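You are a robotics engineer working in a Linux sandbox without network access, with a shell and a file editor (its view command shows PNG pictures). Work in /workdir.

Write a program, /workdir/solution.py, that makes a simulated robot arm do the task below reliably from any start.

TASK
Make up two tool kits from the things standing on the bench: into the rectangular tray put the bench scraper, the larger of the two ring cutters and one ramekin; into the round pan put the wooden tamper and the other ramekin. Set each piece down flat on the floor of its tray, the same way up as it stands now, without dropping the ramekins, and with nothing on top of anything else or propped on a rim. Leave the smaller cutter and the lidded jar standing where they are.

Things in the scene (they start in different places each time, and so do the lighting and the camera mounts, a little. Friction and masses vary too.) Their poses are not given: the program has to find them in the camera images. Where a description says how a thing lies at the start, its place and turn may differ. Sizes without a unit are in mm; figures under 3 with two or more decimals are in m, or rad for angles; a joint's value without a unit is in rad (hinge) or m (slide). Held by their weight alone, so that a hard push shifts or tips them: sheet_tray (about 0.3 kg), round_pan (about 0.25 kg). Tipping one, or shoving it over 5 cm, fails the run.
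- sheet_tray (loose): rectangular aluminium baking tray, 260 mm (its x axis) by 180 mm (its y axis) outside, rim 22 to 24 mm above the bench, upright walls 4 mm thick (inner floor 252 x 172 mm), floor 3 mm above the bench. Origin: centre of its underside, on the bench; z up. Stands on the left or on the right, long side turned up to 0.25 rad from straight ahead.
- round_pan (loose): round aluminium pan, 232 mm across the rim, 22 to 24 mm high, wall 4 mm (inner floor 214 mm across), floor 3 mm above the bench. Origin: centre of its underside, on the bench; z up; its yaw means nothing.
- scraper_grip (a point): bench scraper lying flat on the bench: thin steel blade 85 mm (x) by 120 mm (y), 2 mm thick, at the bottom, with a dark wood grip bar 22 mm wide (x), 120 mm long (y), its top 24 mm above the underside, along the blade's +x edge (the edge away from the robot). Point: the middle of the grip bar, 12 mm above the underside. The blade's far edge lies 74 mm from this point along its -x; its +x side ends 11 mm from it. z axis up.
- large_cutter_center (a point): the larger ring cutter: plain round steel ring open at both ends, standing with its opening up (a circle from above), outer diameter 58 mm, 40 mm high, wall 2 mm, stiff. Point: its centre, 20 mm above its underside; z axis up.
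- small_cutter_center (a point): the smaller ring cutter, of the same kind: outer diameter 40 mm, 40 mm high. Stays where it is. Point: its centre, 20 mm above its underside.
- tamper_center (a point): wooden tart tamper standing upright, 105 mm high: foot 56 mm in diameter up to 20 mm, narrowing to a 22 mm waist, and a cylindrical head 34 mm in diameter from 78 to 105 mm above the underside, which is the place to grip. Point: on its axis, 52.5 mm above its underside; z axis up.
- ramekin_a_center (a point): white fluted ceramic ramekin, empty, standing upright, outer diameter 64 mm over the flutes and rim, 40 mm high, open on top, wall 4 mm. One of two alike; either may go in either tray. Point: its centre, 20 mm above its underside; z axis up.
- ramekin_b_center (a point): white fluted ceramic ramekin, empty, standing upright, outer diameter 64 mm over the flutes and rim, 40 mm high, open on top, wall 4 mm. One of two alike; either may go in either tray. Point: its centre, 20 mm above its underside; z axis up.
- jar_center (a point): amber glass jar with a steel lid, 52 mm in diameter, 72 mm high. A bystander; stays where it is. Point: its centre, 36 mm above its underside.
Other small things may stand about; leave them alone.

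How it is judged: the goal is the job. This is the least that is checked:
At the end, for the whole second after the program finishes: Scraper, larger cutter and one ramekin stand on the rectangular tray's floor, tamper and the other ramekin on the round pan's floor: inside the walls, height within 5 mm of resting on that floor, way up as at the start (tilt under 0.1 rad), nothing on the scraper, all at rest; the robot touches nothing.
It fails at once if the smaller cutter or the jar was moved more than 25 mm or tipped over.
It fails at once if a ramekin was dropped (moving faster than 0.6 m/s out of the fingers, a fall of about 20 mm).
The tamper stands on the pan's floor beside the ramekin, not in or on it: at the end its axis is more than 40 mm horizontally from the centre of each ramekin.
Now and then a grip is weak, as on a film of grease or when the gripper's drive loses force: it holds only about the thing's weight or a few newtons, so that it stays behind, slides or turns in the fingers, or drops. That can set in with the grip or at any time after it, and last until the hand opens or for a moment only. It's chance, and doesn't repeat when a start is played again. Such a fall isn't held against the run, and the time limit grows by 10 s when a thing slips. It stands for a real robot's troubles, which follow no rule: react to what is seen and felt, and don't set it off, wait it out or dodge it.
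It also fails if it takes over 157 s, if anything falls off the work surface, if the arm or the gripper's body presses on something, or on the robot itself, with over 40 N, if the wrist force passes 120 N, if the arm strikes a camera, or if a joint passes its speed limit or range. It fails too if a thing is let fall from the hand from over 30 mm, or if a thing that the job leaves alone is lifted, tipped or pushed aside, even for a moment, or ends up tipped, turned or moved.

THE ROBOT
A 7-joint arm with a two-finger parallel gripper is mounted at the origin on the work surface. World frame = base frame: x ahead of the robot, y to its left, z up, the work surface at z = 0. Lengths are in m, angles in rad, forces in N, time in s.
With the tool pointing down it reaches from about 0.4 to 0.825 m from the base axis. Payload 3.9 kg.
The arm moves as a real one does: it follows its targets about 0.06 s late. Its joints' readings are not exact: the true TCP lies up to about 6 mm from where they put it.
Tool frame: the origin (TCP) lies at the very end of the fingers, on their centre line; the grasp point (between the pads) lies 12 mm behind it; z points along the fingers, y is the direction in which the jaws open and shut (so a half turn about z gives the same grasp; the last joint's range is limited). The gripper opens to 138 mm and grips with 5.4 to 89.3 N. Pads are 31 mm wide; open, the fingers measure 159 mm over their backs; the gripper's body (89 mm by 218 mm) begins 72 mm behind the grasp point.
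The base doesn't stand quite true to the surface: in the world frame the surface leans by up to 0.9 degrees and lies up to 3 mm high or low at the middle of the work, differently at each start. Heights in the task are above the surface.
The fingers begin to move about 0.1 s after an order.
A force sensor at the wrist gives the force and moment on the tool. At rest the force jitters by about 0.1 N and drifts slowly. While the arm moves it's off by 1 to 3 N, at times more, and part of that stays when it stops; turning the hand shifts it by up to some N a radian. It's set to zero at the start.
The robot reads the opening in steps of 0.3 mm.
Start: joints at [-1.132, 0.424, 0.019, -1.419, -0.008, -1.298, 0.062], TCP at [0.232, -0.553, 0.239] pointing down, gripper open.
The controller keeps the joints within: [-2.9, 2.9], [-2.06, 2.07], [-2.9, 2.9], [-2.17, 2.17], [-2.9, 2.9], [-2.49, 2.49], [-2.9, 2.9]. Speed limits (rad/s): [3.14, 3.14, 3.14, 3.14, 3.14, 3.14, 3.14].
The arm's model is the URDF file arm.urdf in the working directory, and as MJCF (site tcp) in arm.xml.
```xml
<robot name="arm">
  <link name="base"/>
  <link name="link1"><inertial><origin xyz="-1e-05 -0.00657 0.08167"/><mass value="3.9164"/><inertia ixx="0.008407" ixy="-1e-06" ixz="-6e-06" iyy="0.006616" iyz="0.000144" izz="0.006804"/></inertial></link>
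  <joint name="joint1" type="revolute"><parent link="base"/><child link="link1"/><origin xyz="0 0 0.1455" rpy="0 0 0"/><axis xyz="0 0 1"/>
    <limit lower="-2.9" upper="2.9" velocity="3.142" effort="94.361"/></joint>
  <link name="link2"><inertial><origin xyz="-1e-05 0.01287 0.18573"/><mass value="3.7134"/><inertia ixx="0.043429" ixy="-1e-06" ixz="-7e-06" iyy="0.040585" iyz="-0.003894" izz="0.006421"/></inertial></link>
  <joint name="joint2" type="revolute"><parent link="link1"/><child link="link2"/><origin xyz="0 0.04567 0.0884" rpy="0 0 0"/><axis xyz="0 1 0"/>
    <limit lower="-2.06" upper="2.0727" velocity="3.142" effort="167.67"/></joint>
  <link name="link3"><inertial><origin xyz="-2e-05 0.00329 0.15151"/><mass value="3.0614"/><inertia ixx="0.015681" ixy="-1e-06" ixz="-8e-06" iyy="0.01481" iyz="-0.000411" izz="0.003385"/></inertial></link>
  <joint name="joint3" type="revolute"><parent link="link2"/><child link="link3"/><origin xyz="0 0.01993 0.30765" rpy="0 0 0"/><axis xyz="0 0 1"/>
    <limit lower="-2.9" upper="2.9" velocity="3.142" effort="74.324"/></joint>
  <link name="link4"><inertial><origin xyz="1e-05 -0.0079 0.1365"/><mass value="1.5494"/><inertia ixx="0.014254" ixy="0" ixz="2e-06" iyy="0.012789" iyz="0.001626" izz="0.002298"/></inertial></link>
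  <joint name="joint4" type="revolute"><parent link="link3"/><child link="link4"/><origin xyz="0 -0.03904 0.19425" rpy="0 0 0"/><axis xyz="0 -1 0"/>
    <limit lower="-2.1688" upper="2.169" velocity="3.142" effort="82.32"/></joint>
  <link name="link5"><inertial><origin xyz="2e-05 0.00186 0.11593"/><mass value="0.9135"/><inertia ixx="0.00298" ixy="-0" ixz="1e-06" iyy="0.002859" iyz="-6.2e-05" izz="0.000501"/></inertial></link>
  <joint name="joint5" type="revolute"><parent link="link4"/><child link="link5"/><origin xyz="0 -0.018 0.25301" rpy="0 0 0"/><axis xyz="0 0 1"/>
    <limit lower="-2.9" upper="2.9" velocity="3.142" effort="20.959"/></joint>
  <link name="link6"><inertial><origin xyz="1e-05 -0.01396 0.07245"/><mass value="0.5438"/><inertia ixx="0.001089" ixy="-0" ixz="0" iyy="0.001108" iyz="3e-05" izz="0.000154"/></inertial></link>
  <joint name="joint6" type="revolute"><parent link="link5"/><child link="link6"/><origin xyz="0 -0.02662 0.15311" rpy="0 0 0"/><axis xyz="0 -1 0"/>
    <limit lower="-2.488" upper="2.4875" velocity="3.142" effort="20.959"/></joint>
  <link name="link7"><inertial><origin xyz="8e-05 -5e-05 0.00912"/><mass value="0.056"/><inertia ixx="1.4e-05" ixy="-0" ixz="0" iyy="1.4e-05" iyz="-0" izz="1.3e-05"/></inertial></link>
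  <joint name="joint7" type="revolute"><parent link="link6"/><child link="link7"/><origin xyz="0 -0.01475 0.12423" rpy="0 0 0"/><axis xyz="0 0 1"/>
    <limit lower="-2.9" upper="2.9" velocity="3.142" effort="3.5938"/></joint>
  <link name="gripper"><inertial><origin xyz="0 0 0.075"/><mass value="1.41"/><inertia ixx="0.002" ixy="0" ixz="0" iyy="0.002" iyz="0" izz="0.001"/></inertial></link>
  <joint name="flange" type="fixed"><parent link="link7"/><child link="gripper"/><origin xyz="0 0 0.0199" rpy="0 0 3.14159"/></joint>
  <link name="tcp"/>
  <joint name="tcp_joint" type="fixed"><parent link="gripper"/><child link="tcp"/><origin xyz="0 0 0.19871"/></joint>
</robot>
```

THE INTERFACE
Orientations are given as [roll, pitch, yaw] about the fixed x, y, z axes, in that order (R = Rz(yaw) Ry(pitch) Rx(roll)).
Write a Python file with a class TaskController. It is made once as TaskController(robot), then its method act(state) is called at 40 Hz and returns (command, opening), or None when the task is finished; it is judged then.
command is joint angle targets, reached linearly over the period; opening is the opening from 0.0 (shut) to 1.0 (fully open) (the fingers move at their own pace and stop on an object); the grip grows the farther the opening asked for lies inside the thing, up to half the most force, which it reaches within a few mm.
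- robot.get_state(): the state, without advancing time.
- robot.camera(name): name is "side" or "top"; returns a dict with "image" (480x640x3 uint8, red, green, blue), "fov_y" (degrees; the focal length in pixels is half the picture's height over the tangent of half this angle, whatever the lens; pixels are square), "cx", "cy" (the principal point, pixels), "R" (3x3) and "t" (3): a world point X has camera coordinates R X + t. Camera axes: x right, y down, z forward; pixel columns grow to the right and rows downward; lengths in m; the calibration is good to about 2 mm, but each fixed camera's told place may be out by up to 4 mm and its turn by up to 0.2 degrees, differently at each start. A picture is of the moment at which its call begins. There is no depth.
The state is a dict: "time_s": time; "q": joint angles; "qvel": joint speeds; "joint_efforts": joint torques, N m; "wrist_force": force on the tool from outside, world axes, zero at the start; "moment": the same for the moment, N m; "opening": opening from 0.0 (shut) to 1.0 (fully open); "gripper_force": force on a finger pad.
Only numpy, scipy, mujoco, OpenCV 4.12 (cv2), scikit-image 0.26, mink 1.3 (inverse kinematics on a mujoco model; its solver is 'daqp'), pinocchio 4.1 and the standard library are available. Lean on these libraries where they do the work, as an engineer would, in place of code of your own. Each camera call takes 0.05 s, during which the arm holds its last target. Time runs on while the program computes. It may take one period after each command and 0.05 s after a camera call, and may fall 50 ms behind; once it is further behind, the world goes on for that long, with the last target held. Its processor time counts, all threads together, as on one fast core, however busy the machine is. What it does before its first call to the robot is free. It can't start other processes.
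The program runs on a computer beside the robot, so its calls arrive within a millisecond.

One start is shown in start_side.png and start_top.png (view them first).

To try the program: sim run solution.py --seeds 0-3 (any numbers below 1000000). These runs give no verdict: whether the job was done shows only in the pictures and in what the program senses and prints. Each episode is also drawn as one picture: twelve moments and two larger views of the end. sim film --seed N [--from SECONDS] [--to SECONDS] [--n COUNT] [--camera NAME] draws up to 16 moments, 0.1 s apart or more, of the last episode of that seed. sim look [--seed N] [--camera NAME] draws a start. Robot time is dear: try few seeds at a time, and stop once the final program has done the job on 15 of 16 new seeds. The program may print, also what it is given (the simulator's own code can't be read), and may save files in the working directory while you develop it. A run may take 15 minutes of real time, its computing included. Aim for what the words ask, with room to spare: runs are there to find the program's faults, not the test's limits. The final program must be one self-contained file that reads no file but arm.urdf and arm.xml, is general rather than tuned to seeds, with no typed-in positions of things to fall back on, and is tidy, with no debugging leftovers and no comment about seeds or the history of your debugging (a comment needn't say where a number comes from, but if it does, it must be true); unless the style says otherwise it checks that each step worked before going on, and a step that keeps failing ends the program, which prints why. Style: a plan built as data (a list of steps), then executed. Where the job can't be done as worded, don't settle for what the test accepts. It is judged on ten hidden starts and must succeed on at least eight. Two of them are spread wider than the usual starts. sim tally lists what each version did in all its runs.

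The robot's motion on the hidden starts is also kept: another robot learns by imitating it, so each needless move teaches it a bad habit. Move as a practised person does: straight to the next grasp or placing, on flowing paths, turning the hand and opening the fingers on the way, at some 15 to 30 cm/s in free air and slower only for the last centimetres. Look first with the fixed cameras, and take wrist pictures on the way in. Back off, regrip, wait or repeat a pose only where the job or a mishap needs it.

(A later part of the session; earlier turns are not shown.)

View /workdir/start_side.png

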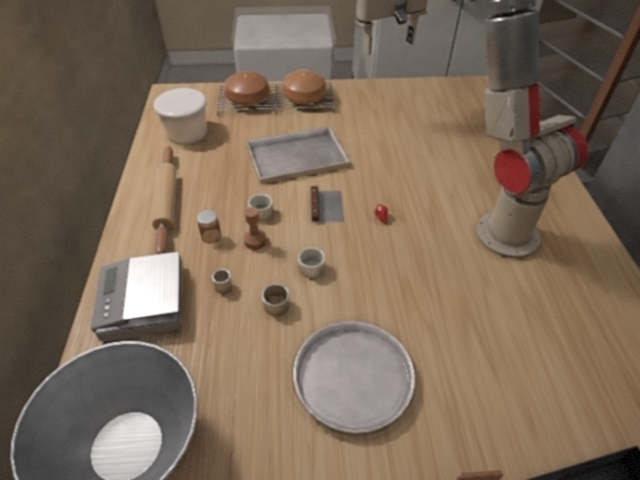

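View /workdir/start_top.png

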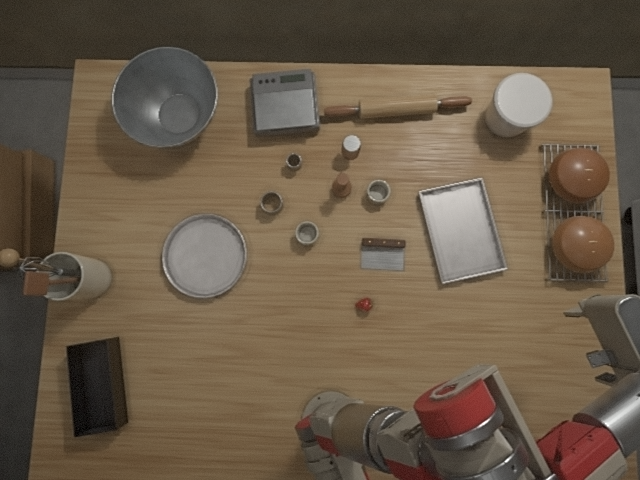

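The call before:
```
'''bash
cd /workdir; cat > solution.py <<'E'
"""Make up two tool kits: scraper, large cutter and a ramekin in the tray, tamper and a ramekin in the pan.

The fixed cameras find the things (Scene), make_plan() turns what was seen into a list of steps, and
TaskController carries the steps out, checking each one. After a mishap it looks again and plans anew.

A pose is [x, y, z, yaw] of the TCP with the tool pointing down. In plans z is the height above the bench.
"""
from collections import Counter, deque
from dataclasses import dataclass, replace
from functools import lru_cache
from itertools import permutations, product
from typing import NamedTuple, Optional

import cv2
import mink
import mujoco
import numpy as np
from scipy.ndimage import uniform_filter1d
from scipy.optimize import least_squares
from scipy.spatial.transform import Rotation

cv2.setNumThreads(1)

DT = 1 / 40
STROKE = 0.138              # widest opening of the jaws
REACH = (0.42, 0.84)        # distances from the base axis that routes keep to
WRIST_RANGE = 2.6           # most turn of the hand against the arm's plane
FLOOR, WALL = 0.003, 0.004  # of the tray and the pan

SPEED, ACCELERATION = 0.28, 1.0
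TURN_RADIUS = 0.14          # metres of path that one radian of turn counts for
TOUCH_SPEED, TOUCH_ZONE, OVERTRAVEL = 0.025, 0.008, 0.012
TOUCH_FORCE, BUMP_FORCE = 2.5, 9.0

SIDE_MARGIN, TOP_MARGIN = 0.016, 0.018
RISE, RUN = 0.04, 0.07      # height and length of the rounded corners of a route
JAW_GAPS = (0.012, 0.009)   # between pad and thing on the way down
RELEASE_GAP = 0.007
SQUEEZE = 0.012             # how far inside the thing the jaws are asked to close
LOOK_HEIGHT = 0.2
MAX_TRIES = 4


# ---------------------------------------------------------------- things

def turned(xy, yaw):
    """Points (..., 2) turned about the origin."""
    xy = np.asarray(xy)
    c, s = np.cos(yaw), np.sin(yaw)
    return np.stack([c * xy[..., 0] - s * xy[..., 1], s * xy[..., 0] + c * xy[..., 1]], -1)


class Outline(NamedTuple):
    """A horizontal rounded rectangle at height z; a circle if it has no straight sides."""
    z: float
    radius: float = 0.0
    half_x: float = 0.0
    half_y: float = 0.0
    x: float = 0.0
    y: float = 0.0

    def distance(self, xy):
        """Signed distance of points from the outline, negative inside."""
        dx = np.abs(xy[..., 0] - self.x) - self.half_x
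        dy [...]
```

View /workdir/pics/plan.png

```text
0 see 0.75 plan 0.23 T 28.2 v 2.0 err 0.1 [-0.  9.  0.] 1464 ram h235 y-1.8 c42 > h63 y-1.8 c19 tam h114 y-1.8 c7 > h123 y-1.8 c49 ram h132 y1.8 c7 > h67 y1.8 c22 scr h82 y1.2 c7 > h63 y1.3 c37 lar h83 y2.4 c3 > h82 y1.6 c22
1 see 0.70 plan 0.22 T 26.9 v 1.3 err 0.0 [ 5.  1. -2.] 1503 ram h230 y-1.7 c27 > h63 y-2.1 c20 tam h115 y-2.1 c6 > h126 y-2.1 c46 scr h120 y-1.4 c6 > h57 y-1.3 c25 ram h78 y-1.3 c3 > h63 y-1.3 c19 lar h63 y-1.3 c7 > h82 y-1.3 c27
2 see 0.72 plan 0.26 T 27.6 v 1.6 err 0.1 [ 3.  0. -3.] 1502 scr h238 y-1.5 c29 > h59 y-1.8 c30 ram h67 y-1.7 c3 > h63 y-1.7 c17 ram h82 y-1.3 c6 > h76 y-1.3 c26 tam h116 y-0.3 c7 > h123 y-0.3 c26 lar h114 y-1.7 c7 > h81 y-1.7 c23
3 see 0.73 plan 0.24 T 26.9 v 2.0 err 0.1 [15. -2. -9.] 1492 ram h232 y-2.1 c42 > h68 y-2.1 c22 scr h66 y-1.5 c7 > h56 y-1.5 c31 lar h83 y1.6 c3 > h77 y1.6 c17 ram h86 y2.0 c7 > h84 y2.1 c15 tam h117 y1.7 c7 > h142 y1.7 c33
4 see 0.72 plan 0.25 T 26.4 v 1.7 err 0.1 [-2.  1.  0.] 1456 ram h232 y-2.4 c17 > h63 y-2.4 c17 tam h130 y-2.4 c6 > h125 y-2.4 c42 scr h146 y-1.3 c7 > h64 y-1.8 c22 lar h70 y-1.8 c3 > h78 y-1.8 c27 ram h83 y-0.8 c7 > h81 y-1.3 c15
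5 see 0.70 plan 0.24 T 28.2 v 2.0 err 1.3 [ 4. 10. -3.] 1596 scr h235 y-1.5 c21 > h65 y-1.7 c29 tam h140 y-1.7 c3 > h123 y-1.7 c27 ram h145 y2.1 c7 > h68 y2.1 c22 ram h63 y2.6 c6 > h82 y1.4 c22 lar h89 y1.4 c7 > h64 y1.4 c16
6 see 0.71 plan 0.26 T 28.9 v 2.0 err 0.1 [ 5. -2. -3.] 1405 tam h230 y-1.2 c20 > h123 y-1.2 c32 scr h144 y-1.7 c7 > h117 y-1.6 c21 ram h80 y0.7 c3 > h64 y1.4 c17 ram h80 y-2.2 c7 > h76 y-2.2 c16 lar h73 y-1.7 c6 > h78 y-1.7 c23
7 see 0.74 plan 0.23 T 27.4 v 2.0 err 0.1 [10.  8. -6.] 1440 scr h232 y-2.1 c10 > h65 y-1.7 c11 lar h80 y-1.4 c3 > h79 y-1.4 c13 tam h129 y-1.4 c7 > h123 y-1.4 c51 ram h145 y2.0 c7 > h67 y2.0 c22 ram h79 y1.4 c6 > h101 y1.4 c19
8 see 0.73 plan 0.26 T 28.6 v 1.9 err 0.1 [ 2. -1. -1.] 1358 scr h238 y-2.0 c42 > h56 y-1.4 c31 tam h118 y-1.4 c3 > h122 y-1.4 c53 ram h120 y1.3 c6 > h67 y1.8 c21 lar h84 y2.2 c7 > h63 y1.7 c18 ram h93 y1.7 c7 > h83 y1.7 c21
9 see 0.73 plan 0.22 T 27.4 v 1.1 err 0.0 [-2. -2. -0.] 1479 ram h235 y-2.0 c31 > h62 y-2.0 c25 ram h73 y-2.2 c6 > h164 y-1.4 c19 tam h116 y-1.4 c7 > h127 y-1.4 c29 lar h145 y-1.4 c7 > h83 y-1.4 c30 scr h70 y-1.5 c6 > h56 y-1.4 c27
10 see 0.70 plan 0.24 T 27.3 v 1.7 err 0.1 [ 1.  2. -2.] 1512 ram h232 y-1.2 c18 > h62 y-1.8 c23 lar h75 y-1.8 c6 > h64 y-1.7 c19 tam h117 y-0.4 c7 > h127 y-0.4 c25 ram h144 y-1.4 c7 > h81 y-1.4 c21 scr h67 y-1.3 c7 > h73 y-1.8 c18
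11 see 0.70 plan 0.20 T 25.8 v 1.2 err 0.0 [ 6. -2. -4.] 1357 ram h235 y-2.1 c48 > h63 y-2.1 c26 tam h116 y-2.1 c6 > h124 y-2.1 c47 scr h117 y-2.0 c7 > h58 y-1.8 c19 ram h91 y-1.8 c3 > h108 y-1.8 c19 lar h91 y-1.8 c7 > h77 y-1.8 c16
12 see 0.70 plan 0.23 T 29.5 v 1.7 err 0.1 [ 7. -4. -4.] 1440 tam h229 y-1.2 c26 > h123 y-1.2 c28 scr h137 y-1.2 c7 > h58 y-1.7 c33 ram h80 y-1.7 c3 > h62 y-1.7 c18 ram h79 y2.1 c7 > h69 y2.1 c20 lar h80 y1.4 c7 > h114 y1.4 c23
13 see 0.72 plan 0.24 T 27.5 v 1.8 err 0.1 [-2. -2.  1.] 1533 tam h235 y-1.2 c36 > h123 y-1.2 c37 ram h121 y0.7 c6 > h70 y2.0 c21 scr h66 y1.6 c7 > h59 y1.5 c34 ram h95 y1.4 c3 > h63 y1.4 c18 lar h92 y1.4 c7 > h77 y1.4 c17
14 see 0.70 plan 0.27 T 27.7 v 1.1 err 0.0 [ 9. -2. -5.] 1432 ram h230 y-1.3 c22 > h63 y-2.0 c23 tam h117 y-2.0 c6 > h126 y-2.0 c41 scr h119 y-1.9 c5 > h56 y-1.4 c31 lar h79 y-1.6 c3 > h63 y-1.4 c17 ram h82 y-2.4 c6 > h82 y-1.4 c24
15 see 0.71 plan 0.23 T 30.6 v 1.6 err 0.1 [ 5. 11. -4.] 1312 tam h230 y-1.2 c36 > h123 y-1.2 c37 scr h118 y-1.2 c6 > h57 y-1.8 c32 ram h83 y2.1 c3 > h87 y2.1 c21 lar h95 y1.6 c7 > h81 y1.6 c22 ram h66 y1.3 c7 > h95 y1.3 c19
16 see 0.74 plan 0.21 T 26.5 v 1.4 err 0.0 [ 4. -5. -2.] 1439 ram h235 y0.7 c21 > h63 y0.7 c21 tam h117 y0.7 c7 > h126 y0.7 c46 lar h118 y1.4 c5 > h76 y1.4 c21 ram h74 y1.4 c7 > h78 y1.4 c30 scr h66 y2.1 c6 > h61 y1.5 c18
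17 see 0.74 plan 0.25 T 27.8 v 1.1 err 0.0 [ 8.  1. -3.] 1527 ram h235 y-1.7 c22 > h125 y-1.7 c17 lar h74 y-1.7 c7 > h78 y-1.7 c23 tam h141 y-2.4 c7 > h123 y-2.4 c17 ram h135 y-2.6 c7 > h70 y-2.6 c24 scr h74 y-1.5 c7 > h59 y-1.6 c20
18 see 0.72 plan 0.21 T 26.9 v 1.1 err 0.0 [11.  2. -7.] 1557 scr h229 y1.7 c12 > h58 y1.4 c12 ram h79 y1.3 c3 > h63 y1.3 c17 ram h83 y1.2 c7 > h63 y1.2 c22 tam h129 y1.2 c6 > h127 y1.2 c46 lar h135 y1.3 c7 > h81 y1.3 c23
19 see 0.71 plan 0.22 T 29.2 v 1.8 err 0.1 [ 3.  8. -1.] 1375 ram h230 y-2.1 c20 > h63 y-1.8 c19 tam h117 y-1.8 c6 > h123 y-1.8 c46 scr h119 y-1.9 c5 > h65 y-1.8 c22 ram h81 y2.0 c3 > h76 y2.0 c19 lar h82 y1.4 c7 > h92 y1.4 c18
20 see 0.71 plan 0.25 T 30.3 v 2.0 err 0.1 [ 6. -4. -4.] 1460 scr h232 y-1.9 c33 > h56 y-1.6 c31 ram h84 y-0.9 c3 > h64 y-1.6 c17 tam h140 y-1.6 c7 > h136 y-1.6 c53 ram h133 y2.1 c6 > h66 y2.1 c23 lar h84 y0.8 c6 > h95 y1.4 c17
21 see 0.70 plan 0.24 T 27.4 v 2.0 err 0.1 [-1.  5.  1.] 1391 tam h230 y-1.2 c52 > h123 y-1.2 c53 ram h146 y2.1 c7 > h65 y2.1 c20 lar h72 y1.6 c6 > h64 y1.3 c22 scr h74 y1.5 c6 > h56 y1.4 c29 ram h75 y1.0 c3 > h82 y1.3 c23
22 see 0.72 plan 0.22 T 24.8 v 1.1 err 0.0 [ 0. -1. -1.] 1508 ram h230 y-1.8 c20 > h63 y-2.0 c20 tam h131 y-2.0 c7 > h127 y-2.0 c45 lar h118 y-1.7 c5 > h82 y-1.7 c23 scr h65 y-1.3 c7 > h58 y-1.5 c31 ram h78 y-1.6 c3 > h96 y-1.6 c19
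23 see 0.71 plan 0.25 T 26.9 v 1.4 err 0.0 [ 4. -2. -2.] 1451 ram h230 y-1.6 c22 > h108 y-1.3 c23 tam h135 y-0.5 c6 > h125 y-0.5 c22 scr h144 y-1.5 c7 > h58 y-1.8 c11 ram h80 y-1.7 c3 > h63 y-1.7 c18 lar h72 y-1.7 c6 > h82 y-1.7 c27
```

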